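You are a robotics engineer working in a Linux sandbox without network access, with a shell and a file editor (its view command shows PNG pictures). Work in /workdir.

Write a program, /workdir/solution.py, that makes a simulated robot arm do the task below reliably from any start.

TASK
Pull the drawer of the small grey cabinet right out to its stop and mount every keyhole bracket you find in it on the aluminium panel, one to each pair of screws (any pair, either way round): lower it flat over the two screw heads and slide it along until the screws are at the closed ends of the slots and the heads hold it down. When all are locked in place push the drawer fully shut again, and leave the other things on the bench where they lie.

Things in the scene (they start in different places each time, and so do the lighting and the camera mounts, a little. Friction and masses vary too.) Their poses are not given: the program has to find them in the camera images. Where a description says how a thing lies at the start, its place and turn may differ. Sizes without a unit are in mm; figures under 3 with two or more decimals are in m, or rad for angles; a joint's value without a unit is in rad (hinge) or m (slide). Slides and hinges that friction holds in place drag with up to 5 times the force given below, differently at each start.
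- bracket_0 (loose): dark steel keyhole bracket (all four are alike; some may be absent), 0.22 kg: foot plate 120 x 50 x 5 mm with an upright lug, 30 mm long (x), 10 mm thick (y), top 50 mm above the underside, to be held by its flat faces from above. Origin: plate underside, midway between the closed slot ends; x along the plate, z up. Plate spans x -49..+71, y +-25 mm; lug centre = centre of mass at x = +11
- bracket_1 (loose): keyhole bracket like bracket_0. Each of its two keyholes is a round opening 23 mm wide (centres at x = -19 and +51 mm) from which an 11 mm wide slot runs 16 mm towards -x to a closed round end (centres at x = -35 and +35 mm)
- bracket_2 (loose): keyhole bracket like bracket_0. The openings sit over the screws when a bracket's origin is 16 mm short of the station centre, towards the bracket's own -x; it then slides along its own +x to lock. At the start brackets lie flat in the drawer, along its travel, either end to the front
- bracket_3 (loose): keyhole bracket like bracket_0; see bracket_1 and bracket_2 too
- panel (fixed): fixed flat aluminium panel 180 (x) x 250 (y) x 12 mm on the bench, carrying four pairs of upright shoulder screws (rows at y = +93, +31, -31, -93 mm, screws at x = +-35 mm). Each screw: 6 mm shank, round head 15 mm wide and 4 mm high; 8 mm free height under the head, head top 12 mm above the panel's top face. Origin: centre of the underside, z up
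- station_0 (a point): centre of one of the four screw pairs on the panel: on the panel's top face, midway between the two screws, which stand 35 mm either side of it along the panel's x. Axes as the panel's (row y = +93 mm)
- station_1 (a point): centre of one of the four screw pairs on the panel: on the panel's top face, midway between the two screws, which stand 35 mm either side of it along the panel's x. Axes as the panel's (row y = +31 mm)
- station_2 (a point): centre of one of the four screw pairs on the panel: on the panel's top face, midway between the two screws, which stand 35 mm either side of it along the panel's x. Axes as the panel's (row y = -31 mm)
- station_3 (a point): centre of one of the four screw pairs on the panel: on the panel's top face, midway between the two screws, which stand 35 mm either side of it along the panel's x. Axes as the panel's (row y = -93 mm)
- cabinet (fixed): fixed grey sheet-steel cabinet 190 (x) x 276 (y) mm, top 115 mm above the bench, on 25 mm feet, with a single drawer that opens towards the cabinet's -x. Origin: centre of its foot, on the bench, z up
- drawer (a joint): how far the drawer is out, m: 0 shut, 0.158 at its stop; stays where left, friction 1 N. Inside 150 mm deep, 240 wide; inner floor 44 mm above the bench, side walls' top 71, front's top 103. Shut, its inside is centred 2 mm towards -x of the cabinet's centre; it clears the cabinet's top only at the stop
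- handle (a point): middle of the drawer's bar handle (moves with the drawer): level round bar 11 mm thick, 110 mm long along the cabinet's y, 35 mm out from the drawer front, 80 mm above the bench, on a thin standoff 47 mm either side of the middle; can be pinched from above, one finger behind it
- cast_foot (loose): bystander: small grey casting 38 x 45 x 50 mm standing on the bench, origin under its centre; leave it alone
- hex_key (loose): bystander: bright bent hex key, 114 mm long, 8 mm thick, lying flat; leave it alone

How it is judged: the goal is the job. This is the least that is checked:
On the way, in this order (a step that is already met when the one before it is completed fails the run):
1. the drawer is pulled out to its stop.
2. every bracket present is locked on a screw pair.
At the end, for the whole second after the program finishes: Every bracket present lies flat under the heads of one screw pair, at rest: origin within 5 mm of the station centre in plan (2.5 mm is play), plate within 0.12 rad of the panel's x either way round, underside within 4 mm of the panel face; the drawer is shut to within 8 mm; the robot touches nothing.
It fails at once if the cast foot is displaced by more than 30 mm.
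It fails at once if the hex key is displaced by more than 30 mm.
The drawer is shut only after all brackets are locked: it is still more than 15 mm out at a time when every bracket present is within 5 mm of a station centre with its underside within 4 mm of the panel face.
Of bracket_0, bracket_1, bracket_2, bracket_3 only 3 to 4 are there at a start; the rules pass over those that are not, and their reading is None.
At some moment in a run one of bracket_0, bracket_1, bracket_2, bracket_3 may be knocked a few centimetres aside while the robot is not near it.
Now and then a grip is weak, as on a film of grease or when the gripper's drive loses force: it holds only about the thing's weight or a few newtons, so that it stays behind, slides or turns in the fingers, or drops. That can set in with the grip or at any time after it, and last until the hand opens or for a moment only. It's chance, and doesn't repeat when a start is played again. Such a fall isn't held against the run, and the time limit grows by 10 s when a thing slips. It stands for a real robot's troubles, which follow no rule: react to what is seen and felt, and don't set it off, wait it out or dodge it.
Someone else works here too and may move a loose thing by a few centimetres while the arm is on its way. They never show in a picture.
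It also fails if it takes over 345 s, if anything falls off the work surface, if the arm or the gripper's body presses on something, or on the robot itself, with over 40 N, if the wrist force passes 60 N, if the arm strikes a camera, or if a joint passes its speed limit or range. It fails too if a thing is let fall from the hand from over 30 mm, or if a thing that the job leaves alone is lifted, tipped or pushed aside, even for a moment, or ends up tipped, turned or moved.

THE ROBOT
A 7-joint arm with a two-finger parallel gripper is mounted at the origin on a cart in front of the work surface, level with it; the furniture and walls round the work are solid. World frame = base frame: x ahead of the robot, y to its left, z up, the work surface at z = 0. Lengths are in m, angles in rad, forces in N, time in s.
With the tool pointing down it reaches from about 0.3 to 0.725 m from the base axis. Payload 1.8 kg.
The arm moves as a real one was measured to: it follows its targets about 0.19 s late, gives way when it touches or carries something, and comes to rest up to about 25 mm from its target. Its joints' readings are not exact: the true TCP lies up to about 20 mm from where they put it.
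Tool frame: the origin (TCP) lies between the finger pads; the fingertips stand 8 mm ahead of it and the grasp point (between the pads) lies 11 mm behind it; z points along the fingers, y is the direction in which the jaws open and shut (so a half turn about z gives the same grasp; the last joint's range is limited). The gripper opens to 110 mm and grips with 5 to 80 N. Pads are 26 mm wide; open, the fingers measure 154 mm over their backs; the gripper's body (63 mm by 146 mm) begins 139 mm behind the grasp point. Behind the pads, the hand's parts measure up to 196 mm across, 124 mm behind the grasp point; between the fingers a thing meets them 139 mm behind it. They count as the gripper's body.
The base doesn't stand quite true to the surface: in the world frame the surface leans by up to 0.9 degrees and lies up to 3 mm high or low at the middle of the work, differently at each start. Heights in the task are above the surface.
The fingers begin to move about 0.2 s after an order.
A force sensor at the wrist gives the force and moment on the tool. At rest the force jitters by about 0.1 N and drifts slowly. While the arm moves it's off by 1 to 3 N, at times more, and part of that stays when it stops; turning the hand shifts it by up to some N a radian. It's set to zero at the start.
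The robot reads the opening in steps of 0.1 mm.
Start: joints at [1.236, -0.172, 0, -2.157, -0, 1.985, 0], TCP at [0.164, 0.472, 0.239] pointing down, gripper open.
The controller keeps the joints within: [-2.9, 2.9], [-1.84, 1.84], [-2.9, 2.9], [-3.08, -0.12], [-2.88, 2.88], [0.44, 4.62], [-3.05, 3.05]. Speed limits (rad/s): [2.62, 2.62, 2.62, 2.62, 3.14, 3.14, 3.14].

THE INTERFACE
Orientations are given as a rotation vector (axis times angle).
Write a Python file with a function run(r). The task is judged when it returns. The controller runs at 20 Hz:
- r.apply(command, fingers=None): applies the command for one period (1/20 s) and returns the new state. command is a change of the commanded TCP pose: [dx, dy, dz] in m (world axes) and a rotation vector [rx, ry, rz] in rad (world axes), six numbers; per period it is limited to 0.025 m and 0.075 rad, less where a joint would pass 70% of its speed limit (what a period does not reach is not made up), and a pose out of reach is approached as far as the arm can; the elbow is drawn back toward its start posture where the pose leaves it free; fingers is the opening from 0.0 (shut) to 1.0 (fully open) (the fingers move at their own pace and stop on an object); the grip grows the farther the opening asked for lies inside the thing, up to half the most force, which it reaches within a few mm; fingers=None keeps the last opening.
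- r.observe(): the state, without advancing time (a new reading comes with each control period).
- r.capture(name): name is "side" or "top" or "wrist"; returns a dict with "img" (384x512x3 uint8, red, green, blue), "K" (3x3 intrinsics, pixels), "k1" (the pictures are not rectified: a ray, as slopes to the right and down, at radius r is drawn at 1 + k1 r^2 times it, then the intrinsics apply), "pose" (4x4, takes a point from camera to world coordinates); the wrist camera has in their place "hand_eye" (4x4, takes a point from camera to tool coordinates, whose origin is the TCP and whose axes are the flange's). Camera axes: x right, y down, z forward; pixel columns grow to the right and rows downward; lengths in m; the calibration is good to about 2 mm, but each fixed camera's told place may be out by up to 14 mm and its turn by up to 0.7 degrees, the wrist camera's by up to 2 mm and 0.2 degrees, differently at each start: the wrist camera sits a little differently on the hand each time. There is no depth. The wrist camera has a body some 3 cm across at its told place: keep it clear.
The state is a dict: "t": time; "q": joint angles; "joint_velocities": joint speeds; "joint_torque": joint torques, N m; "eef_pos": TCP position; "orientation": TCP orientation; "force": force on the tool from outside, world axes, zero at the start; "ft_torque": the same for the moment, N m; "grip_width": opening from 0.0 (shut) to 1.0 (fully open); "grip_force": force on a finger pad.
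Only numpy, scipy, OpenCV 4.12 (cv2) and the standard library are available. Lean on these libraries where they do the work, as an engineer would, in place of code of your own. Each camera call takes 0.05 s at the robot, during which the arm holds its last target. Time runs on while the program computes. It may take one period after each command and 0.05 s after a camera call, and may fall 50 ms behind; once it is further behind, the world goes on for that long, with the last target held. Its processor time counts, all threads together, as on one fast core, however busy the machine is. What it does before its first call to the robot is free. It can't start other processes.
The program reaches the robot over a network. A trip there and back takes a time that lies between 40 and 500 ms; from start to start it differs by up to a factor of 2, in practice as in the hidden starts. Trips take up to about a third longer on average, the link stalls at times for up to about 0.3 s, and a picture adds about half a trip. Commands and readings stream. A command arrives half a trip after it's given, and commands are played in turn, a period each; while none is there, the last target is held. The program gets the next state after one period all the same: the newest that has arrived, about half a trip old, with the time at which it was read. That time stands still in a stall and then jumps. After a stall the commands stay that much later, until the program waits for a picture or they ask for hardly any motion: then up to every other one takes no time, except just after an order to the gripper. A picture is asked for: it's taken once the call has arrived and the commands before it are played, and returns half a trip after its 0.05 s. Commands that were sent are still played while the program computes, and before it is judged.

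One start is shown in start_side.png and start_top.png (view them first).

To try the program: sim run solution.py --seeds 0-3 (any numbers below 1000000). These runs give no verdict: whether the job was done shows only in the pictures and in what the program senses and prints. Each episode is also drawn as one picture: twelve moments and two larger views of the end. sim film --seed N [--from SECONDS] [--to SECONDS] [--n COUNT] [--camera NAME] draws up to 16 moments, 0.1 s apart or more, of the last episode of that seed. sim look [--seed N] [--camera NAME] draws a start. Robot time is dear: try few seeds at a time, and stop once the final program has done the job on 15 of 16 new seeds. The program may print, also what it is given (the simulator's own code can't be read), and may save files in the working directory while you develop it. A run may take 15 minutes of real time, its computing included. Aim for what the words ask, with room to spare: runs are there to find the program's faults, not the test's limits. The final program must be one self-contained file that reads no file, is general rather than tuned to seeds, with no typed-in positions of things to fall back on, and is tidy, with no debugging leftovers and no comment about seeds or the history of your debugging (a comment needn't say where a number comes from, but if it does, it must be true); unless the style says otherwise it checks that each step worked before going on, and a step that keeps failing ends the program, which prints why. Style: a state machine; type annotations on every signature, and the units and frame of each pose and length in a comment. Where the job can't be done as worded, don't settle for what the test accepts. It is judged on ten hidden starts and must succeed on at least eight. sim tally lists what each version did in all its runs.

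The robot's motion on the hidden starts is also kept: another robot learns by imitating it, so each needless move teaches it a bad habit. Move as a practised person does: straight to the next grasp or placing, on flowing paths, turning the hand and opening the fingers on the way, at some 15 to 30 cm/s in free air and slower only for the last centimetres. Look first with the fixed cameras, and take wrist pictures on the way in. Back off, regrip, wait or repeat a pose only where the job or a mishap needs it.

View /workdir/start_side.png

View /workdir/start_top.png

```bash
cd /workdir; ls -la; sim --help; sim run --help; sim film --help; sim look --help; nproc; python3 -c "import numpy,scipy,cv2;print(numpy.__version__,scipy.__version__,cv2.__version__)"; python3 --version
```

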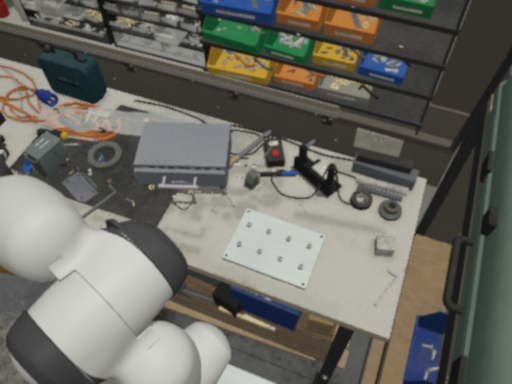

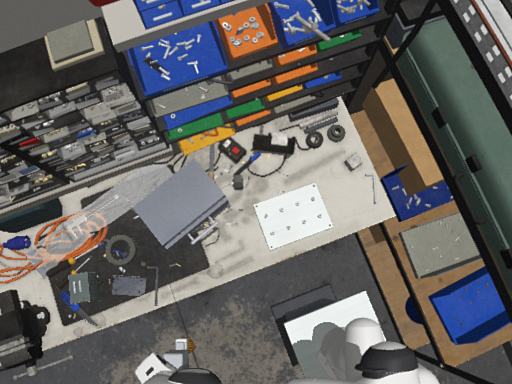

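```text
total 644
drwxr-xr-x  3 agent agent   4096 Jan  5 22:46 .
drwxr-xr-x 23 root  root    4096 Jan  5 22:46 ..
drwxr-xr-x  2 agent agent   4096 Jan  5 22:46 pics
-rw-r--r--  1 agent agent 278693 Jan  1  1970 start_side.png
-rw-r--r--  1 agent agent 363698 Jan  1  1970 start_top.png
usage: sim [-h] {run,look,film,tally} ...

positional arguments:
  {run,look,film,tally}

options:
  -h, --help            show this help message and exit
usage: sim run [-h] [--seeds SEEDS] [--film] program

positional arguments:
  program

options:
  -h, --help     show this help message and exit
  --seeds SEEDS
  --film
usage: sim film [-h] [--seed SEED] [--from START] [--to STOP] [--n N]
                [--camera CAMERA]

options:
  -h, --help       show this help message and exit
  --seed SEED
  --from START
  --to STOP
  --n N
  --camera CAMERA
usage: sim look [-h] [--seed SEED] [--camera CAMERA]

options:
  -h, --help       show this help message and exit
  --seed SEED
  --camera CAMERA
4
2.3.5 1.16.1 4.12.0
Python 3.13.15
```

```bash
cd /workdir; ls -la pics; sim tally; for s in 1 2; do sim look --seed $s; done; sim look --seed 1 --camera wrist; ls pics
```

```text
total 8
drwxr-xr-x 2 agent agent 4096 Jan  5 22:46 .
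drwxr-xr-x 3 agent agent 4096 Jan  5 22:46 ..
no runs yet
picture: /workdir/pics/look_1.png
picture: /workdir/pics/look_2.png
picture: /workdir/pics/look_3.png
look_1.png
look_2.png
look_3.png
```

View /workdir/pics/look_1.png

View /workdir/pics/look_2.png

View /workdir/pics/look_3.png

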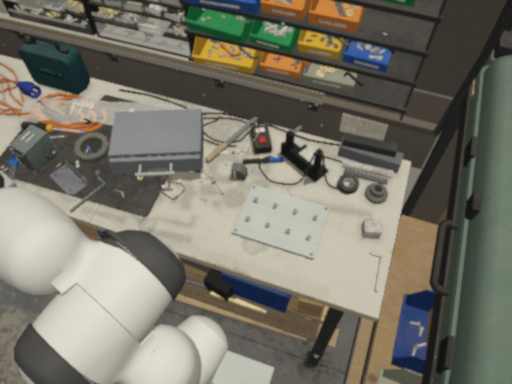

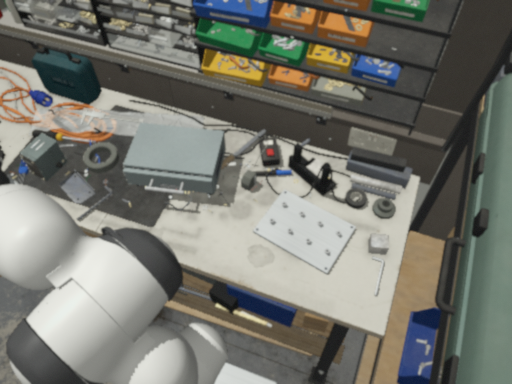

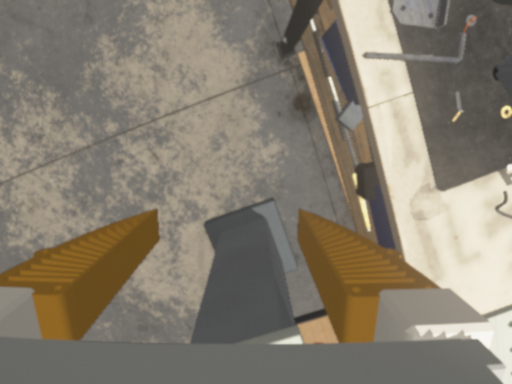

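```bash
cd /workdir; mkdir -p data; cat > grab.py <<'E'
import numpy as np, pickle, time, os
def run(r):
    s=r.observe()
    d={'s':s}
    for n in ('side','top','wrist'):
        d[n]=r.capture(n)
        print(n, r.observe()['t'])
    i=len([f for f in os.listdir('data') if f.startswith('start')])
    name='data/start_%d.pkl'%int(abs(d['top']['pose'][0,3])*1e7%1e6)
    pickle.dump(d,open(name,'wb'))
    np.set_printoptions(precision=4,suppress=True)
    print(name, s)
    for n in ('side','top','wrist'):
        print(n,{k:v for k,v in d[n].items() if k!='img'})
E
time sim run grab.py --seeds 0-1; ls data
```

```text
seed 0: ran (1.95 s)
  peaks (forces smoothed over 0.04 s; joint_speed as a share of its limit): {'wrist_N': 0.07, 'joint_speed': 0.0}
  printed:
    side 0.1667
    top 0.3917
    wrist 0.6
    data/start_377601.pkl {'t': 0.0, 'q': array([ 1.236 , -0.1669,  0.    , -2.1621, -0.    ,  1.9845,  0.    ]), 'joint_velocities': array([-0.001 , -0.0005, -0.0008,  0.0001,  0.0002,  0.0017,  0.0003]), 'joint_torque': array([ -0.085 , -28.7037,  -0.2823,  26.1899,   0.7416,   2.9128,
             0.0719]), 'eef_pos': array([0.1633, 0.4695, 0.2342]), 'orientation': array([ 2.5555,  1.8167, -0.0136]), 'force': array([0., 0., 0.]), 'ft_torque': array([-0.0039, -0.0025, -0.0059]), 'grip_force': 0.0, 'grip_width': 0.9995656108597286}
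    side {'K': array([[455.4125,   0.    , 253.2085],
           [  0.    , 455.4125, 192.7549],
           [  0.    ,   0.    ,   1.    ]]), 'k1': -0.050757718655700564, 'pose': array([[ 0.3329, -0.7813,  0.528 , -0.1182],
           [-0.9426, -0.2597,  0.21  , -0.218 ],
           [-0.027 , -0.5676, -0.8229,  1.1529],
           [ 0.    ,  0.    ,  0.    ,  1.    ]])}
    top {'K': array([[397.3201,   0.    , 258.9293],
           [  0.    , 397.3201, 191.8378],
           [  0.    ,   0.    ,   1.    ]]), 'k1': -0.0793384846941828, 'pose': array([[-0.4578, -0.8687,  0.1893,  0.3378],
           [-0.889 ,  0.4485, -0.092 ,  0.2117],
           [-0.005 , -0.2104, -0.9776,  1.4529],
           [ 0.    ,  0.    ,  0.    ,  1.    ]])}
    wrist {'K': array([[294.0285,   0.    , 250.9046],
           [  0.    , 294.0285, 193.9522],
           [  0.    ,   0.    ,   1.    ]]), 'k1': -0.06149085098837919, 'hand_eye': array([[ 0.0001, -0.9743, -0.2253,  0.0744],
           [ 1.    , -0.0002,  0.0011,  0.0152],
           [-0.0011, -0.2253,  0.9743, -0.2151],
           [ 0.    ,  0.    ,  0.    ,  1.    ]])}
seed 1: ran (1.92 s)
  peaks (forces smoothed over 0.04 s; joint_speed as a share of its limit): {'wrist_N': 0.06, 'joint_speed': 0.0}
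  printed:
    side 0.1583
    top 0.3583
    wrist 0.575
    data/start_451425.pkl {'t': 0.0, 'q': array([ 1.236 , -0.1669,  0.    , -2.1621,  0.    ,  1.9846, -0.    ]), 'joint_velocities': array([-0.0009,  0.0003,  0.0012,  0.0011,  0.0006,  0.0006,  0.0004]), 'joint_torque': array([ -0.3268, -28.3363,  -0.5612,  26.2807,   0.7352,   2.9544,
             0.0714]), 'eef_pos': array([0.1633, 0.4695, 0.2341]), 'orientation': array([ 2.5555,  1.8167, -0.0136]), 'force': array([0., 0., 0.]), 'ft_torque': array([ 0.0058, -0.0132,  0.0039]), 'grip_force': 0.0, 'grip_width': 0.9995656108597286}
    side {'K': array([[455.4125,   0.    , 253.2085],
           [  0.    , 455.4125, 192.7549],
           [  0.    ,   0.    ,   1.    ]]), 'k1': -0.050757718655700564, 'pose': array([[ 0.3314, -0.7998,  0.5005, -0.086 ],
           [-0.9434, -0.2765,  0.1829, -0.2033],
           [-0.0079, -0.5328, -0.8462,  1.1851],
           [ 0.    ,  0.    ,  0.    ,  1.    ]])}
    top {'K': array([[397.3201,   0.    , 258.9293],
           [  0.    , 397.3201, 191.8378],
           [  0.    ,   0.    ,   1.    ]]), 'k1': -0.0793384846941828, 'pose': array([[-0.5465, -0.8228,  0.1563,  0.3451],
           [-0.8375,  0.5373, -0.0997,  0.2173],
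           [-0.0019, -0.1854, -0.9827,  1.441 ],
           [ 0.    ,  0.    ,  0.    ,  1.    ]])}
    wrist {'K': array([[294.0285,   0.    , 250.9046],
           [  0.    , 294.0285, 193.9522],
           [  0.    ,   0.    ,   1.    ]]), 'k1': -0.06149085098837919, 'hand_eye': array([[ 0.0001, -0.9743, -0.2253,  0.0744],
           [ 1.    , -0.0002,  0.0011,  0.0152],
           [-0.0011, -0.2253,  0.9743, -0.2151],
           [ 0.    ,  0.    ,  0.    ,  1.    ]])}
2 run
start_377601.pkl
start_451425.pkl

real	0m4.717s
user	0m0.032s
sys	0m0.005s
```

```bash
cd /workdir; sed -i '/print/d' grab.py; sed -i '$d' grab.py; tail -5 grab.py; echo "    print(name)" >> grab.py; sim run grab.py --seeds 2-11 | grep -E "seed|data"
cat > ut.py <<'E'
import numpy as np, cv2, pickle, glob
from scipy.spatial.transform import Rotation as Rot
def proj(c,P,T=None):
    T=c['pose'] if T is None else T
    p=(P-T[:3,3])@T[:3,:3]
    xy=p[...,:2]/p[...,2:]
    xy=xy*(1+c['k1']*(xy**2).sum(-1,keepdims=True))
    return xy*c['K'][0,0]+c['K'][:2,2]
def ortho(c,z,x0=0.2,x1=0.95,y0=-0.5,y1=0.6,res=0.002,T=None):
    X,Y=np.meshgrid(np.arange(x1,x0,-res),np.arange(y1,y0,-res),indexing='ij')
    uv=proj(c,np.stack([X,Y,X*0+z],-1),T).astype(np.float32)
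    return cv2.remap(c['img'],uv[...,0],uv[...,1],cv2.INTER_CUBIC)
def save(n,im): cv2.imwrite(n,im[...,::-1])
E
python3 -c "
from ut import *
fs=sorted(glob.glob('data/start*'))
ims=[ortho(pickle.load(open(f,'rb'))['top'],0.012,res=0.0022) for f in fs]
save('o.png',np.vstack([np.hstack(ims[i:i+3]) for i in range(0,12,3)]))
ims=[ortho(pickle.load(open(f,'rb'))['side'],0.115,res=0.0022) for f in fs]
save('o2.png',np.vstack([np.hstack(ims[i:i+3]) for i in range(0,12,3)]))
"
```

View /workdir/o.png

View /workdir/o2.png

```text
    for n in ('side','top','wrist'):
        d[n]=r.capture(n)
    i=len([f for f in os.listdir('data') if f.startswith('start')])
    name='data/start_%d.pkl'%int(abs(d['top']['pose'][0,3])*1e7%1e6)
    pickle.dump(d,open(name,'wb'))
seed 2: ran (1.93 s)
    data/start_166551.pkl
seed 3: ran (2.17 s)
    data/start_130348.pkl
seed 4: ran (2.02 s)
    data/start_437206.pkl
seed 5: ran (1.92 s)
    data/start_84354.pkl
seed 6: ran (2.0 s)
    data/start_280197.pkl
seed 7: ran (1.9 s)
    data/start_164679.pkl
seed 8: ran (2.05 s)
    data/start_143640.pkl
seed 9: ran (2.02 s)
    data/start_254823.pkl
seed 10: ran (1.97 s)
    data/start_362615.pkl
seed 11: ran (2.12 s)
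    data/start_961967.pkl
```

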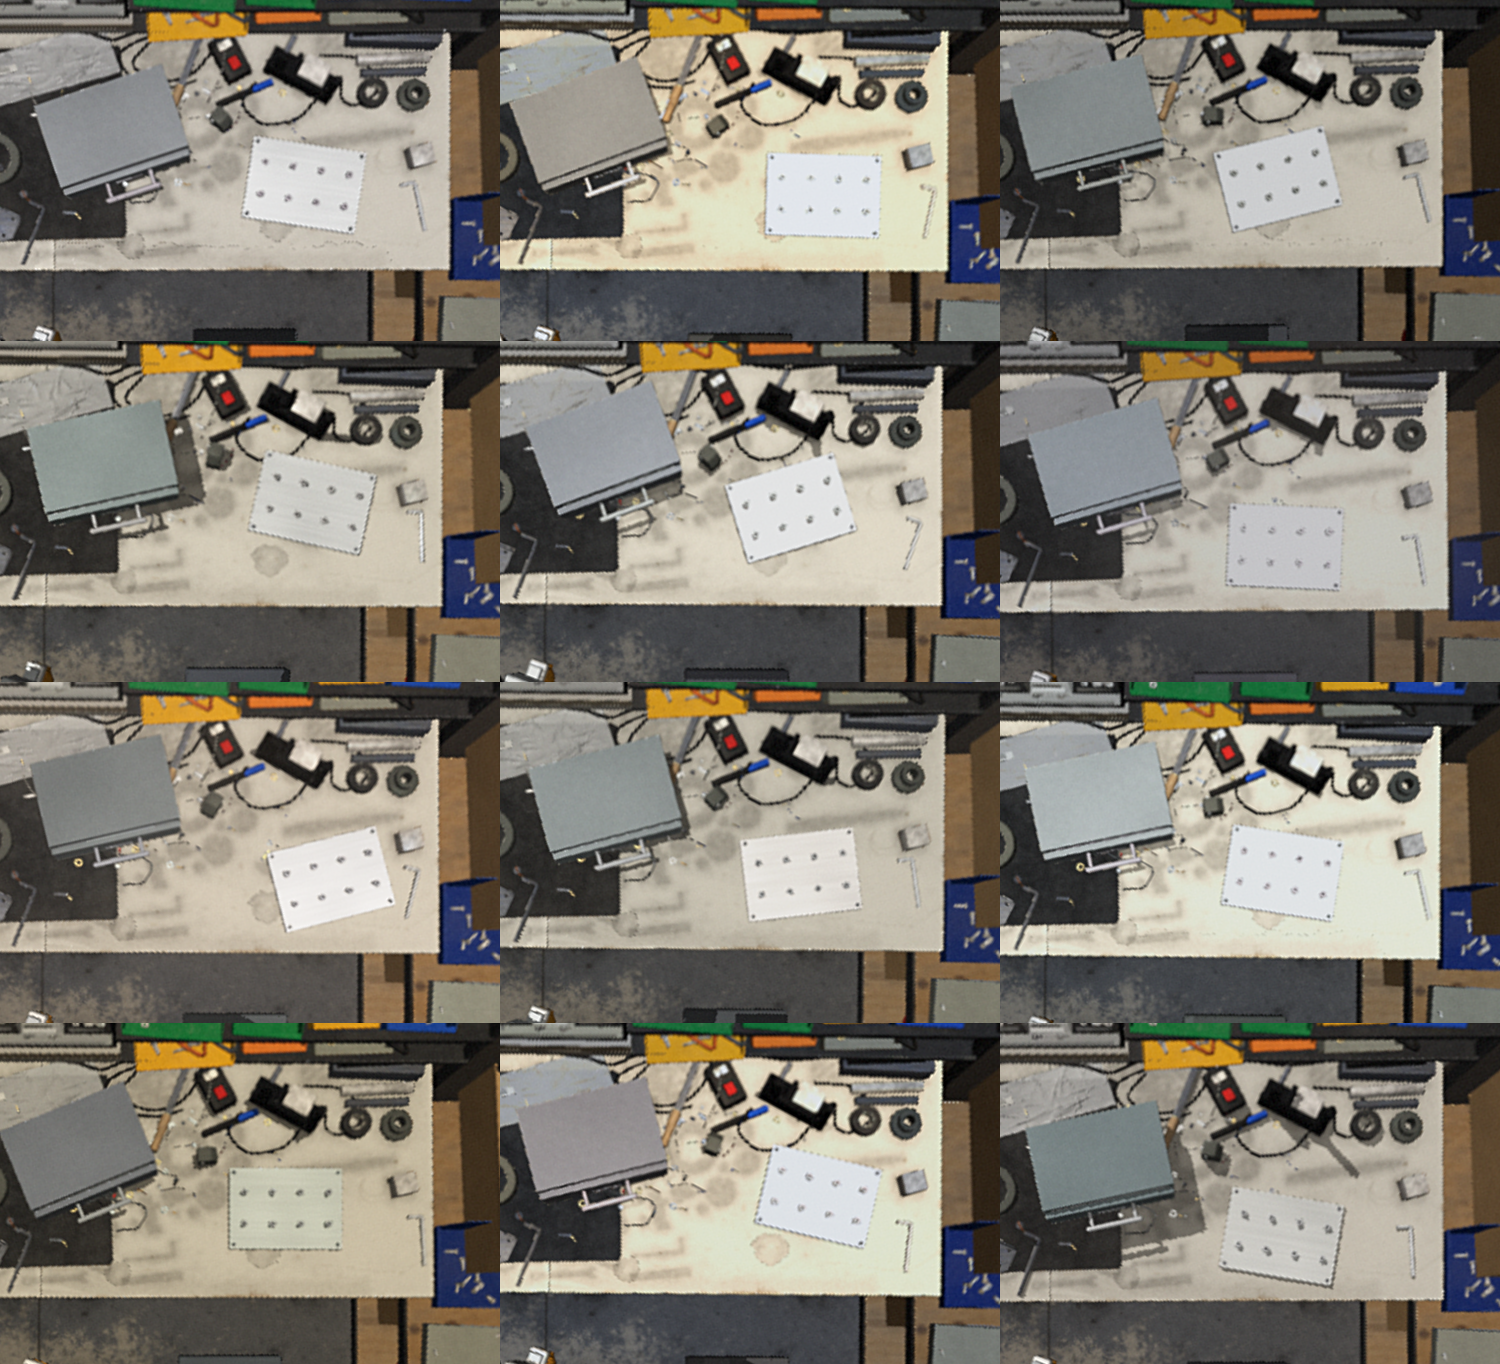

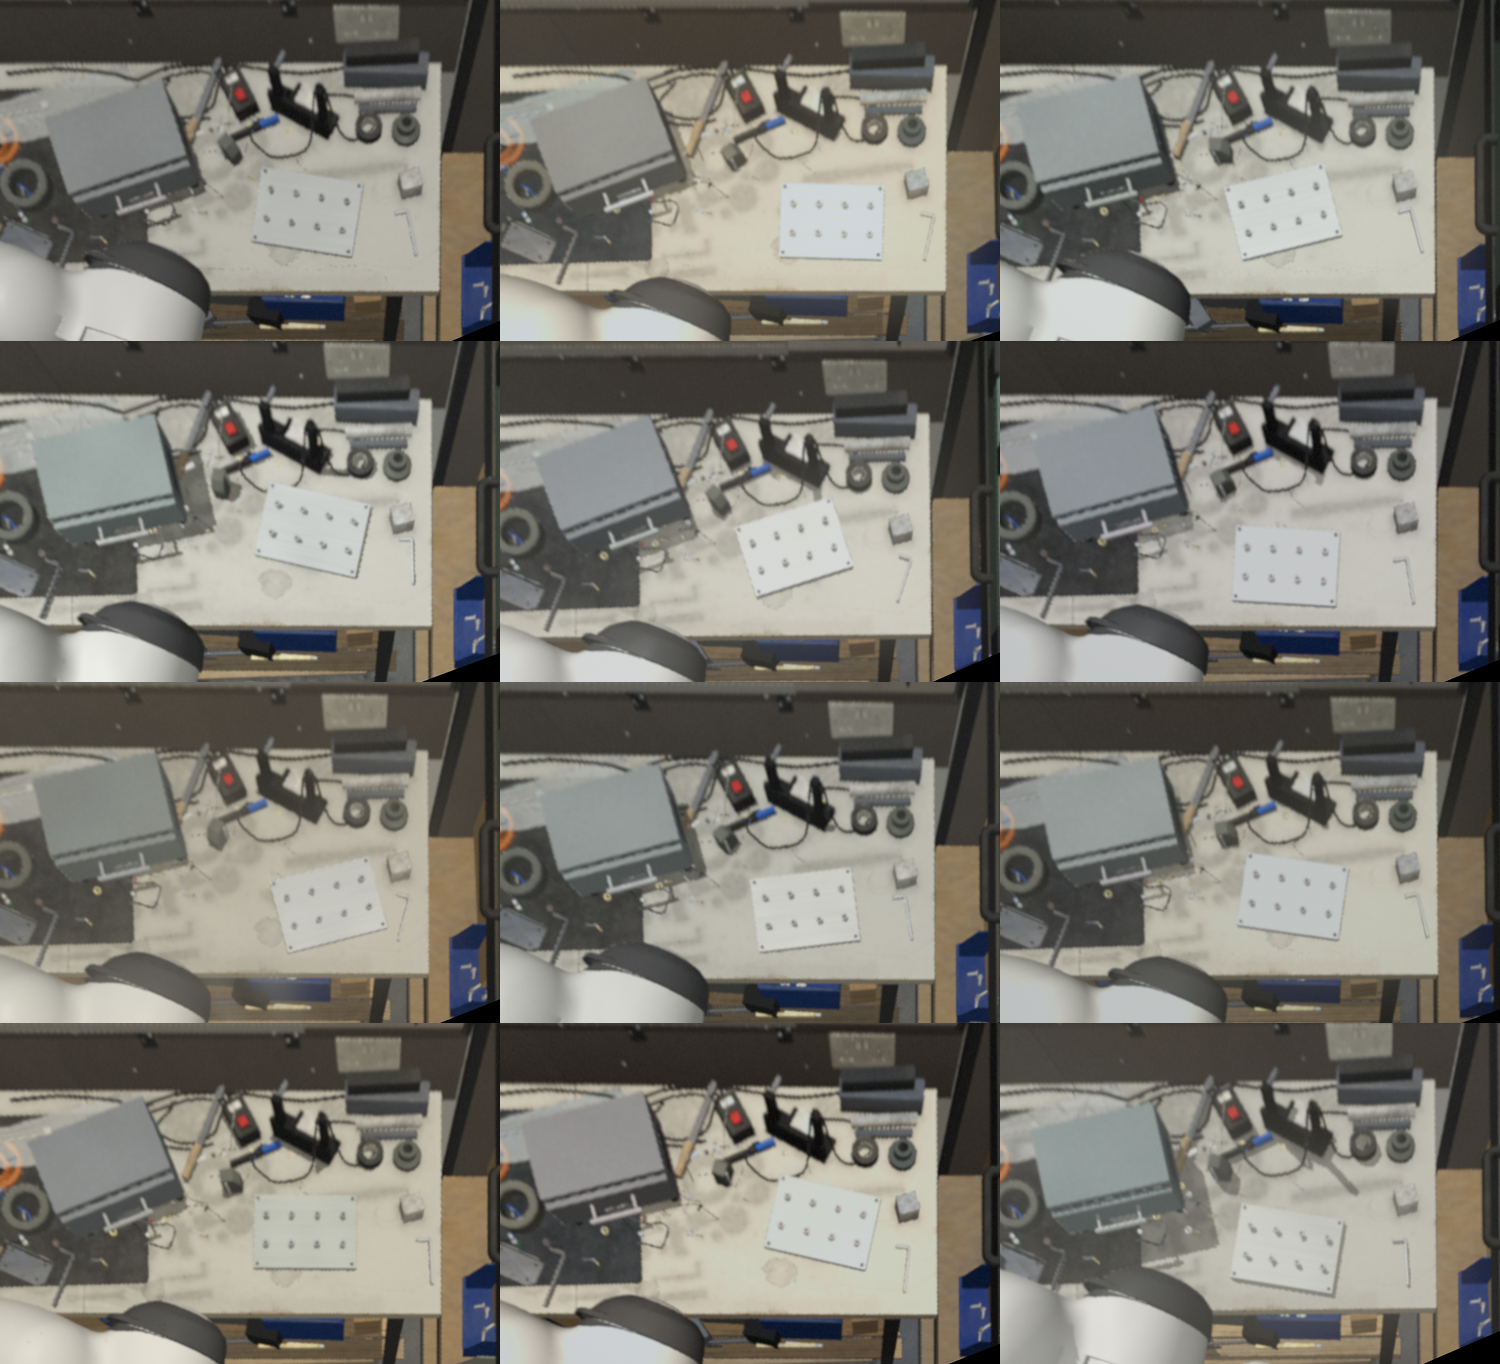

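```bash
cd /workdir; cat > coarse.py <<'E'
from ut import *
import time
def turned(im,yaw,n):
    h,w=im.shape[:2]; c,s=np.cos(yaw),np.sin(yaw)
    A=np.array([[c,-s],[s,c]]); M=np.c_[A,np.array([w/2,h/2])-A@[n/2,n/2]]
    return cv2.warpAffine(im,M,(n,n),flags=cv2.INTER_LINEAR|cv2.WARP_INVERSE_MAP),M
def plan(c,z,lo,hi,res):
    X,Y=np.meshgrid(np.arange(lo[0],hi[0],res),np.arange(lo[1],hi[1],res))
    uv=proj(c,np.stack([X,Y,X*0+z],-1)).astype(np.float32)
    return cv2.remap(c['img'].astype(np.float32),uv[...,0],uv[...,1],cv2.INTER_LINEAR,borderMode=cv2.BORDER_REPLICATE)
LO=np.array([0.3,-0.6]);HI=np.array([0.92,0.65])
def sh(a,dx,dy): return np.roll(a,(-int(round(dy)),-int(round(dx))),(0,1))
def cab(c):
    res=0.004
    im=np.log(plan(c,0.115,LO,HI,res)+10)
    gx=cv2.Sobel(im,-1,1,0)/8; gy=cv2.Sobel(im,-1,0,1)/8
    xx,yy,xy=(gx*gx).sum(2),(gy*gy).sum(2),(gx*gy).sum(2)
    e=xx+yy; f=np.dstack([xx-yy,2*xy,e])/(e+0.03**2)[...,None]
    best=[]
    for yaw in np.arange(-1.2,1.21,0.03):
        t,M=turned(f,yaw,340)
        a=t[...,0]*np.float32(np.cos(2*yaw))+t[...,1]*np.float32(np.sin(2*yaw))
        v=cv2.blur(a,(1,69)); h=-cv2.blur(a,(47,1))
        s=(sh(v,.095/res,0)+sh(v,-.095/res,0)+sh(h,0,.138/res)+sh(h,0,-.138/res))/4-2*cv2.blur(t[...,2],(41,63))
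        _,m,_,p=cv2.minMaxLoc(s)
        best.append((m,*(LO+res*(M@[*p,1])),yaw))
    return np.array(max(best))
def pan(c):
    res=0.003
    im=np.log(plan(c,0.018,LO,HI,res).mean(2)+10)
    b=cv2.GaussianBlur(np.abs(im-cv2.medianBlur((im*45).astype(np.uint8),11).astype(np.float32)/45-0.011),(0,0),1.5)
    b=b/(b+0.05)
    best=[]
    for yaw in np.arange(-1.56,1.57,0.03):
        t,M=turned(b,yaw,450)
        q=np.minimum(sh(t,.035/res,0),sh(t,-.035/res,0))
        s=sum(sh(q,0,y/res) for y in(-.093,-.031,.031,.093))/4-1.5*cv2.blur(t,(53,77))
        _,m,_,p=cv2.minMaxLoc(s)
        best.append((m,*(LO+res*(M@[*p,1])),yaw))
    return np.array(max(best))
if __name__=='__main__':
  np.set_printoptions(precision=3,suppress=True,linewidth=150)
  for f in sorted(glob.glob('data/start*')):
    d=pickle.load(open(f,'rb')); t=time.process_time()
    print(f[11:],cab(d['top']),cab(d['side']),pan(d['top']),pan(d['side']),round(time.process_time()-t,2))
E
python3 coarse.py
```

```text
130348.pkl [0.387 0.651 0.348 0.3  ] [0.601 0.646 0.346 0.33 ] [ 0.503  0.545 -0.068 -0.15 ] [ 0.527  0.546 -0.062 -0.15 ] 0.95
143640.pkl [0.361 0.654 0.392 0.36 ] [0.534 0.643 0.375 0.36 ] [ 0.468  0.522 -0.11  -0.03 ] [ 0.425  0.519 -0.122 -0.03 ] 0.9
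164679.pkl [ 0.267  1.012  0.637 -0.15 ] [0.55  0.674 0.412 0.24 ] [ 0.534  0.557 -0.009  0.24 ] [0.507 0.546 0.    0.24 ] 0.89
166551.pkl [0.365 0.663 0.364 0.21 ] [0.557 0.684 0.381 0.21 ] [ 0.494  0.595 -0.091 -0.21 ] [ 0.473  0.594 -0.078 -0.21 ] 0.9
254823.pkl [0.343 0.686 0.362 0.36 ] [0.51  0.651 0.365 0.36 ] [ 0.479  0.583 -0.039  0.3  ] [ 0.524  0.553 -0.029  0.33 ] 0.91
280197.pkl [0.38  0.661 0.359 0.27 ] [0.538 0.693 0.376 0.27 ] [ 0.37   0.496 -0.025 -0.06 ] [ 0.516  0.509 -0.01  -0.06 ] 0.98
362615.pkl [0.384 0.677 0.355 0.21 ] [0.571 0.679 0.376 0.24 ] [ 0.531  0.518 -0.127  0.24 ] [ 0.483  0.518 -0.114  0.24 ] 0.95
377601.pkl [0.33  0.674 0.358 0.27 ] [0.51  0.652 0.361 0.27 ] [ 0.504  0.528 -0.063  0.12 ] [ 0.478  0.506 -0.057  0.12 ] 0.91
437206.pkl [0.406 0.665 0.373 0.21 ] [0.567 0.681 0.372 0.21 ] [ 0.447  0.531 -0.02  -0.15 ] [ 0.563  0.536 -0.027 -0.15 ] 0.87
451425.pkl [0.36  0.648 0.413 0.39 ] [0.517 0.649 0.378 0.39 ] [ 0.498  0.542 -0.026  0.   ] [ 0.476  0.548 -0.056  0.   ] 0.92
84354.pkl [0.315 0.669 0.382 0.24 ] [0.536 0.676 0.396 0.27 ] [ 0.416  0.569 -0.098 -0.21 ] [ 0.441  0.571 -0.098 -0.24 ] 0.89
961967.pkl [0.301 0.632 0.374 0.21 ] [0.559 0.655 0.379 0.21 ] [ 0.445  0.477 -0.023 -0.18 ] [ 0.434  0.504 -0.019 -0.15 ] 0.92
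```

```bash
cd /workdir; cat > exh.py <<'E'
import numpy as np, pickle
from scipy.spatial.transform import Rotation as Rot
def down(y): return Rot.from_euler('z',y)*Rot.from_euler('x',np.pi)
class A:
    def __init__(s,r):
        s.r=r; s.s=r.observe(); s.p=np.array([0.164,0.472,0.239]); s.R=down(1.236); s.log=[]; s.pics=[]
    def step(s,p,R,f=None):
        s.s=s.r.apply(np.r_[p-s.p,(R*s.R.inv()).as_rotvec()],f); s.p=p; s.R=R
        s.log.append(dict(s.s,cp=p.copy(),cr=R.as_rotvec()))
    def move(s,p,yaw,T,f=None):
        p0,R0=s.p,s.R; w=(down(yaw)*R0.inv()).as_rotvec(); n=int(T*20)
        for i in range(1,n+1):
            u=i/n; u=u*u*(3-2*u)
            s.step(p0+u*(np.array(p)-p0),Rot.from_rotvec(w*u)*R0,f)
    def wait(s,T,f=None):
        for i in range(int(T*20)): s.step(s.p,s.R,f)
    def pic(s,n='wrist'):
        b=s.r.observe(); c=s.r.capture(n); c['before']=b; c['s']=s.r.observe(); c['name']=n; s.pics.append(c)
    def save(s,n): pickle.dump((s.log,s.pics),open(n,'wb'))
E
cat exh.py > ex1.py; cat >> ex1.py <<'E'
def run(r):
    a=A(r); y=0.27; u=np.array([np.cos(y),np.sin(y),0]); c=np.array([0.663,0.36,0]); Z=np.array([0,0,1.])
    h=c-0.135*u
    a.move(h+0.2*Z,y+np.pi/2,2,0.35); a.pic(); a.wait(1); a.pic()
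    a.move(h+0.14*Z,y+np.pi/2,1); a.wait(1); a.pic()
    a.move(h-0.03*u+0.17*Z,y,2); a.wait(1); a.pic()
    p=np.array([0.517,-0.06,0])
    a.move(p+0.15*Z,0.12,2.5); a.wait(1); a.pic()
    a.move(p+0.08*Z,0.12,1); a.wait(1); a.pic()
    for d in ([0.02,0,0],[0,0,0],[0,0.02,0],[0,0,0],[0,0,0.02],[0,0,0]):
        a.move(p+0.08*Z+d,0.12,1.5); a.wait(0.5); a.pic()
    a.move(p+[0,0.09,0.08],0.12,1); a.wait(0.7); a.pic()
    a.move(p+[0,-0.09,0.08],0.12,1.5); a.wait(0.7,0.0); a.pic()
    a.save('data/ex1.pkl')
E
sim run ex1.py --seeds 0; python3 -c "import matplotlib; print(matplotlib.__version__)"
python3 -c "
from ut import *
log,pics=pickle.load(open('data/ex1.pkl','rb'))
ims=[cv2.resize(pics[i]['img'],None,fx=1.8,fy=1.8,interpolation=cv2.INTER_CUBIC) for i in (1,2,3,4,5,13)]
save('o.png',np.vstack([np.hstack(ims[i:i+2]) for i in range(0,6,2)]))
"
```

View /workdir/o.png

```text
seed 0: ran (34.38 s)
  peaks (forces smoothed over 0.04 s; joint_speed as a share of its limit): {'wrist_N': 1.07, 'joint_speed': 0.37}
seed 0 drawn, picture: /workdir/pics/film_13_0.png
1 run
Traceback (most recent call last):
  File "<string>", line 1, in <module>
    import matplotlib; print(matplotlib.__version__)
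    ^^^^^^^^^^^^^^^^^
ModuleNotFoundError: No module named 'matplotlib'
```

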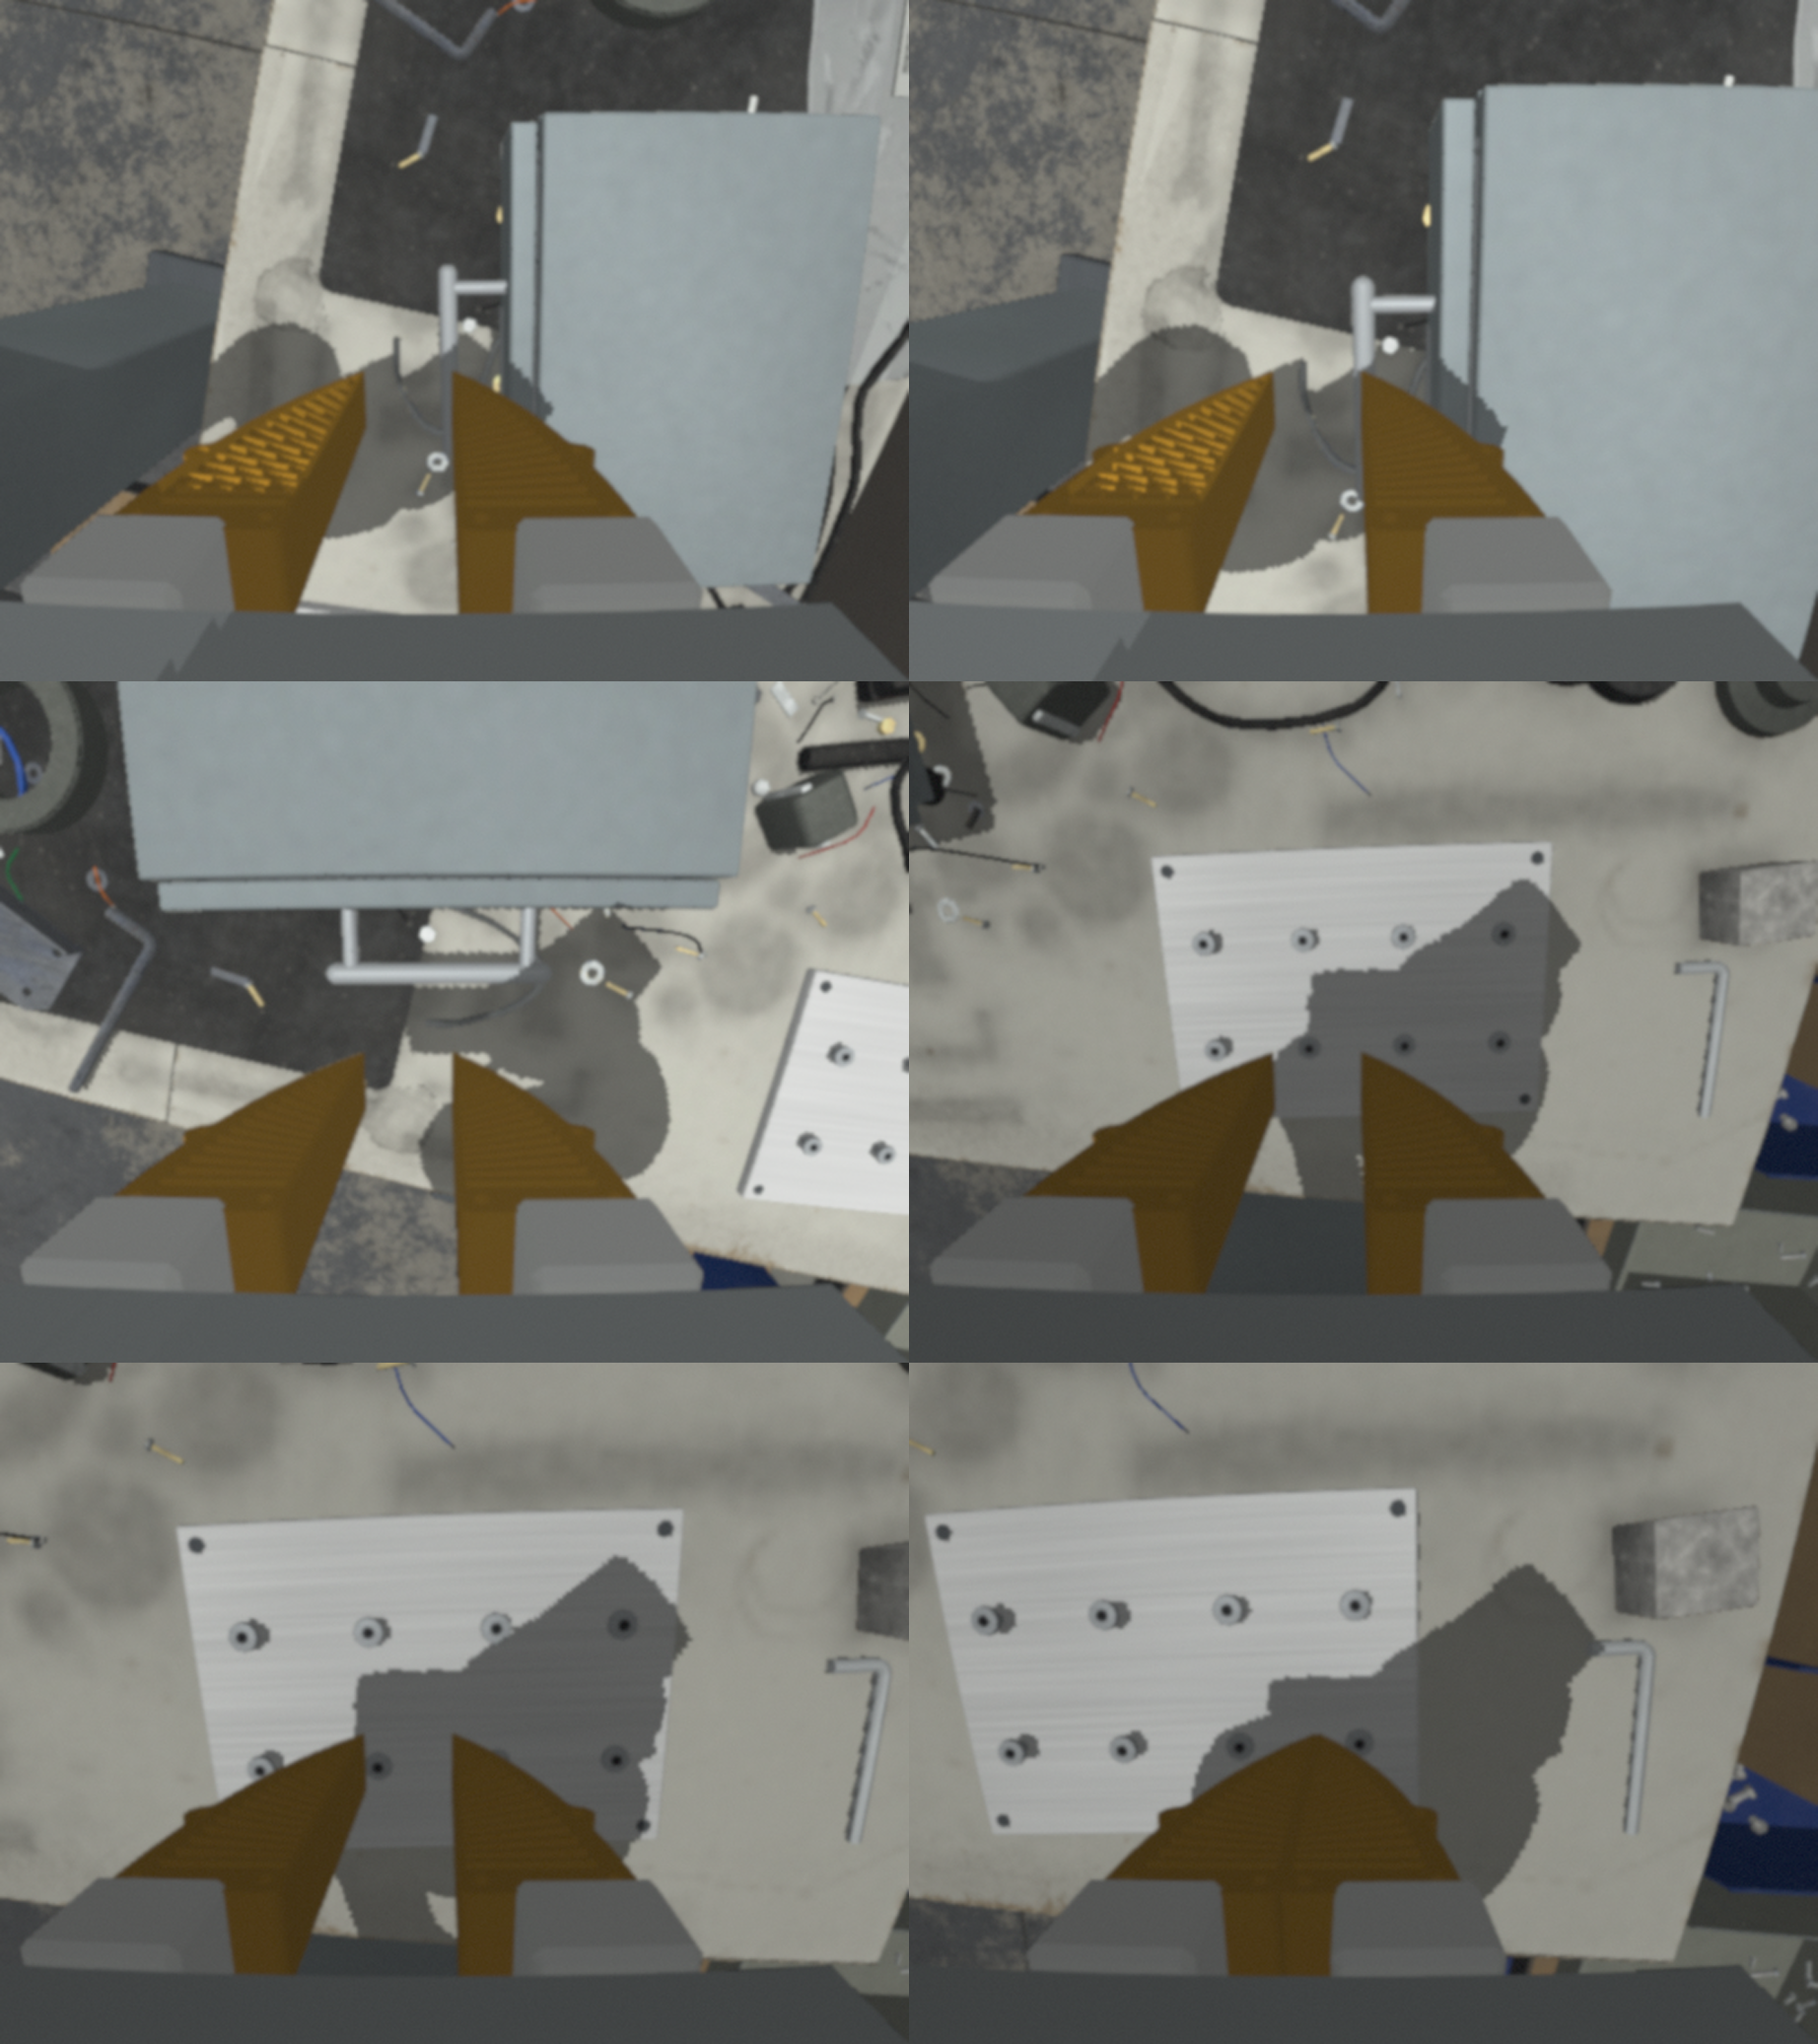

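```bash
cd /workdir; cat >> ut.py <<'E'
np.set_printoptions(precision=4,suppress=True,linewidth=170)
def H(p,rv):
    T=np.eye(4); T[:3,:3]=Rot.from_rotvec(rv).as_matrix(); T[:3,3]=p; return T
def tool(s): return H(s['eef_pos'],s['orientation'])
def plot(name,t,panels,W=1700,h=260):
    out=[]
    for title,Y in panels:
        Y=np.asarray(Y,float).reshape(len(t),-1); im=np.full((h,W,3),255,np.uint8)
        lo,hi=np.nanmin(Y),np.nanmax(Y); d=(hi-lo)*.05+1e-9; lo-=d; hi+=d
        fx=lambda x:(60+(x-t[0])/(t[-1]-t[0])*(W-70)); fy=lambda y:(h-15-(y-lo)/(hi-lo)*(h-20))
        def ticks(a,b,n):
            s=(b-a)/n; e=10**np.floor(np.log10(s)); s=e*min(k for k in(1,2,5,10) if k*e>=s); return np.arange(np.ceil(a/s)*s,b,s)
        for y in ticks(lo,hi,8):
            cv2.line(im,(60,int(fy(y))),(W,int(fy(y))),(220,220,220)); cv2.putText(im,'%.4g'%round(y,6),(2,int(fy(y))+4),0,.4,(0,0,0))
        for x in ticks(t[0],t[-1],30):
            cv2.line(im,(int(fx(x)),0),(int(fx(x)),h-15),(220,220,220)); cv2.putText(im,'%.4g'%x,(int(fx(x))-8,h-3),0,.4,(0,0,0))
        for k in range(Y.shape[1]):
            cv2.polylines(im,[(np.c_[fx(np.asarray(t)),fy(Y[:,k])]*16).astype(np.int32)],False,[(220,0,0),(0,160,0),(0,0,255),(0,0,0),(200,0,200),(0,180,200),(220,160,0)][k%7],1,cv2.LINE_AA,4)
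        cv2.putText(im,title,(70,16),0,.55,(0,0,0)); out.append(im)
    save(name,np.vstack(out))
E
cat > a1.py <<'E'
from ut import *
from scipy.optimize import least_squares
log,pics=pickle.load(open('data/ex1.pkl','rb'))
g=lambda k:np.array([l[k] for l in log]); t=g('t')
re=(Rot.from_rotvec(g('orientation'))*Rot.from_rotvec(g('cr')).inv()).as_rotvec()
plot('o.png',t,[('cp',g('cp')),('err mm',np.clip(1e3*(g('eef_pos')-g('cp')),-25,25)),('rot err',np.clip(re,-.06,.06)),('F',g('force')),('grip',g('grip_width')),('dt',np.r_[0,np.diff(t)])])
S=np.array([[x,y,.024] for x in(-.035,.035) for y in(-.093,-.031,.031,.093)]+[[x,y,.012] for x in(-.08,.08) for y in(-.115,.115)])
x=np.array([.517,-.06,0,0,0,.12])
for c in pics[4:]:
    T=tool(c['s'])@c['hand_eye']
    G=np.log(c['img'].astype(np.float32).mean(2)+5)
    D=cv2.GaussianBlur(G,(0,0),3.2)-cv2.GaussianBlur(G,(0,0),1.6)
    v,u=np.nonzero((D==cv2.dilate(D,np.ones((7,7))))&(D>.1)); k=(u>0)&(v>0)&(u<511)&(v<383);u,v=u[k],v[k]
    B=np.c_[u+.5*(D[v,u-1]-D[v,u+1])/(D[v,u-1]+D[v,u+1]-2*D[v,u]),v+.5*(D[v-1,u]-D[v+1,u])/(D[v-1,u]+D[v+1,u]-2*D[v,u])]
    f=lambda x:proj(c,Rot.from_rotvec(x[3:]).apply(S)+x[:3],T)
    if c is pics[4]:
        x=min((x+[a,b,0,0,0,0] for a in np.arange(-.03,.03,.003) for b in np.arange(-.03,.03,.003)),key=lambda x:np.minimum(np.linalg.norm(f(x)[:,None]-B,axis=2).min(1),6).sum())
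    for th in(7,3,1.5):
        d=np.linalg.norm(f(x)[:,None]-B,axis=2); m=d.min(1)<th; j=d.argmin(1)
        o=least_squares(lambda x:(f(x)-B[j])[m].ravel(),x,loss='soft_l1',f_scale=.3); x=o.x
    print(c['s']['eef_pos'],x,m.sum(),o.fun.std().round(2),c['s']['t']-c['before']['t'])
print(o.fun.reshape(-1,2))
E
python3 a1.py
```

View /workdir/o.png

```text
[ 0.5116 -0.0572  0.1454] [ 0.5304 -0.0702  0.0113 -0.006  -0.0166  0.1387] 11 0.1 0.2583000000000002
[ 0.5107 -0.0601  0.075 ] [ 0.5299 -0.0683  0.0109 -0.0049 -0.0203  0.14  ] 10 0.16 0.22499999999999964
[ 0.5279 -0.0595  0.075 ] [ 0.53   -0.0689  0.0109 -0.0044 -0.02    0.1402] 9 0.15 0.29169999999999874
[ 0.5158 -0.0595  0.071 ] [ 0.5298 -0.0687  0.0108 -0.0054 -0.02    0.1409] 9 0.17 0.22500000000000142
[ 0.5153 -0.0424  0.071 ] [ 0.5304 -0.0685  0.0111 -0.0076 -0.0183  0.1409] 9 0.09 0.21669999999999945
[ 0.5139 -0.0562  0.071 ] [ 0.5299 -0.0687  0.0109 -0.0044 -0.0182  0.1408] 9 0.23 0.2082999999999977
[ 0.5189 -0.0573  0.0888] [ 0.53   -0.0691  0.011  -0.0077 -0.0191  0.1411] 9 0.05 0.25
[ 0.5113 -0.0569  0.0771] [ 0.5299 -0.0688  0.011  -0.0064 -0.0171  0.141 ] 10 0.22 0.24170000000000158
[0.5118 0.0303 0.0753] [ 0.5328 -0.0674  0.0118 -0.003  -0.0201  0.1404] 12 0.14 0.44170000000000087
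[ 0.5077 -0.1482  0.0751] [ 0.5268 -0.0699  0.0098 -0.0101 -0.0152  0.1412] 11 0.08 0.39170000000000016
[[-0.0399  0.1658]
 [-0.0771  0.1076]
 [ 0.1459 -0.0513]
 [ 0.0271 -0.0727]
 [ 0.0067 -0.0632]
 [ 0.0362 -0.0008]
 [ 0.1017 -0.0611]
 [ 0.0893  0.0353]
 [-0.1043 -0.0095]
 [-0.0689 -0.0814]
 [-0.124   0.0566]]
```

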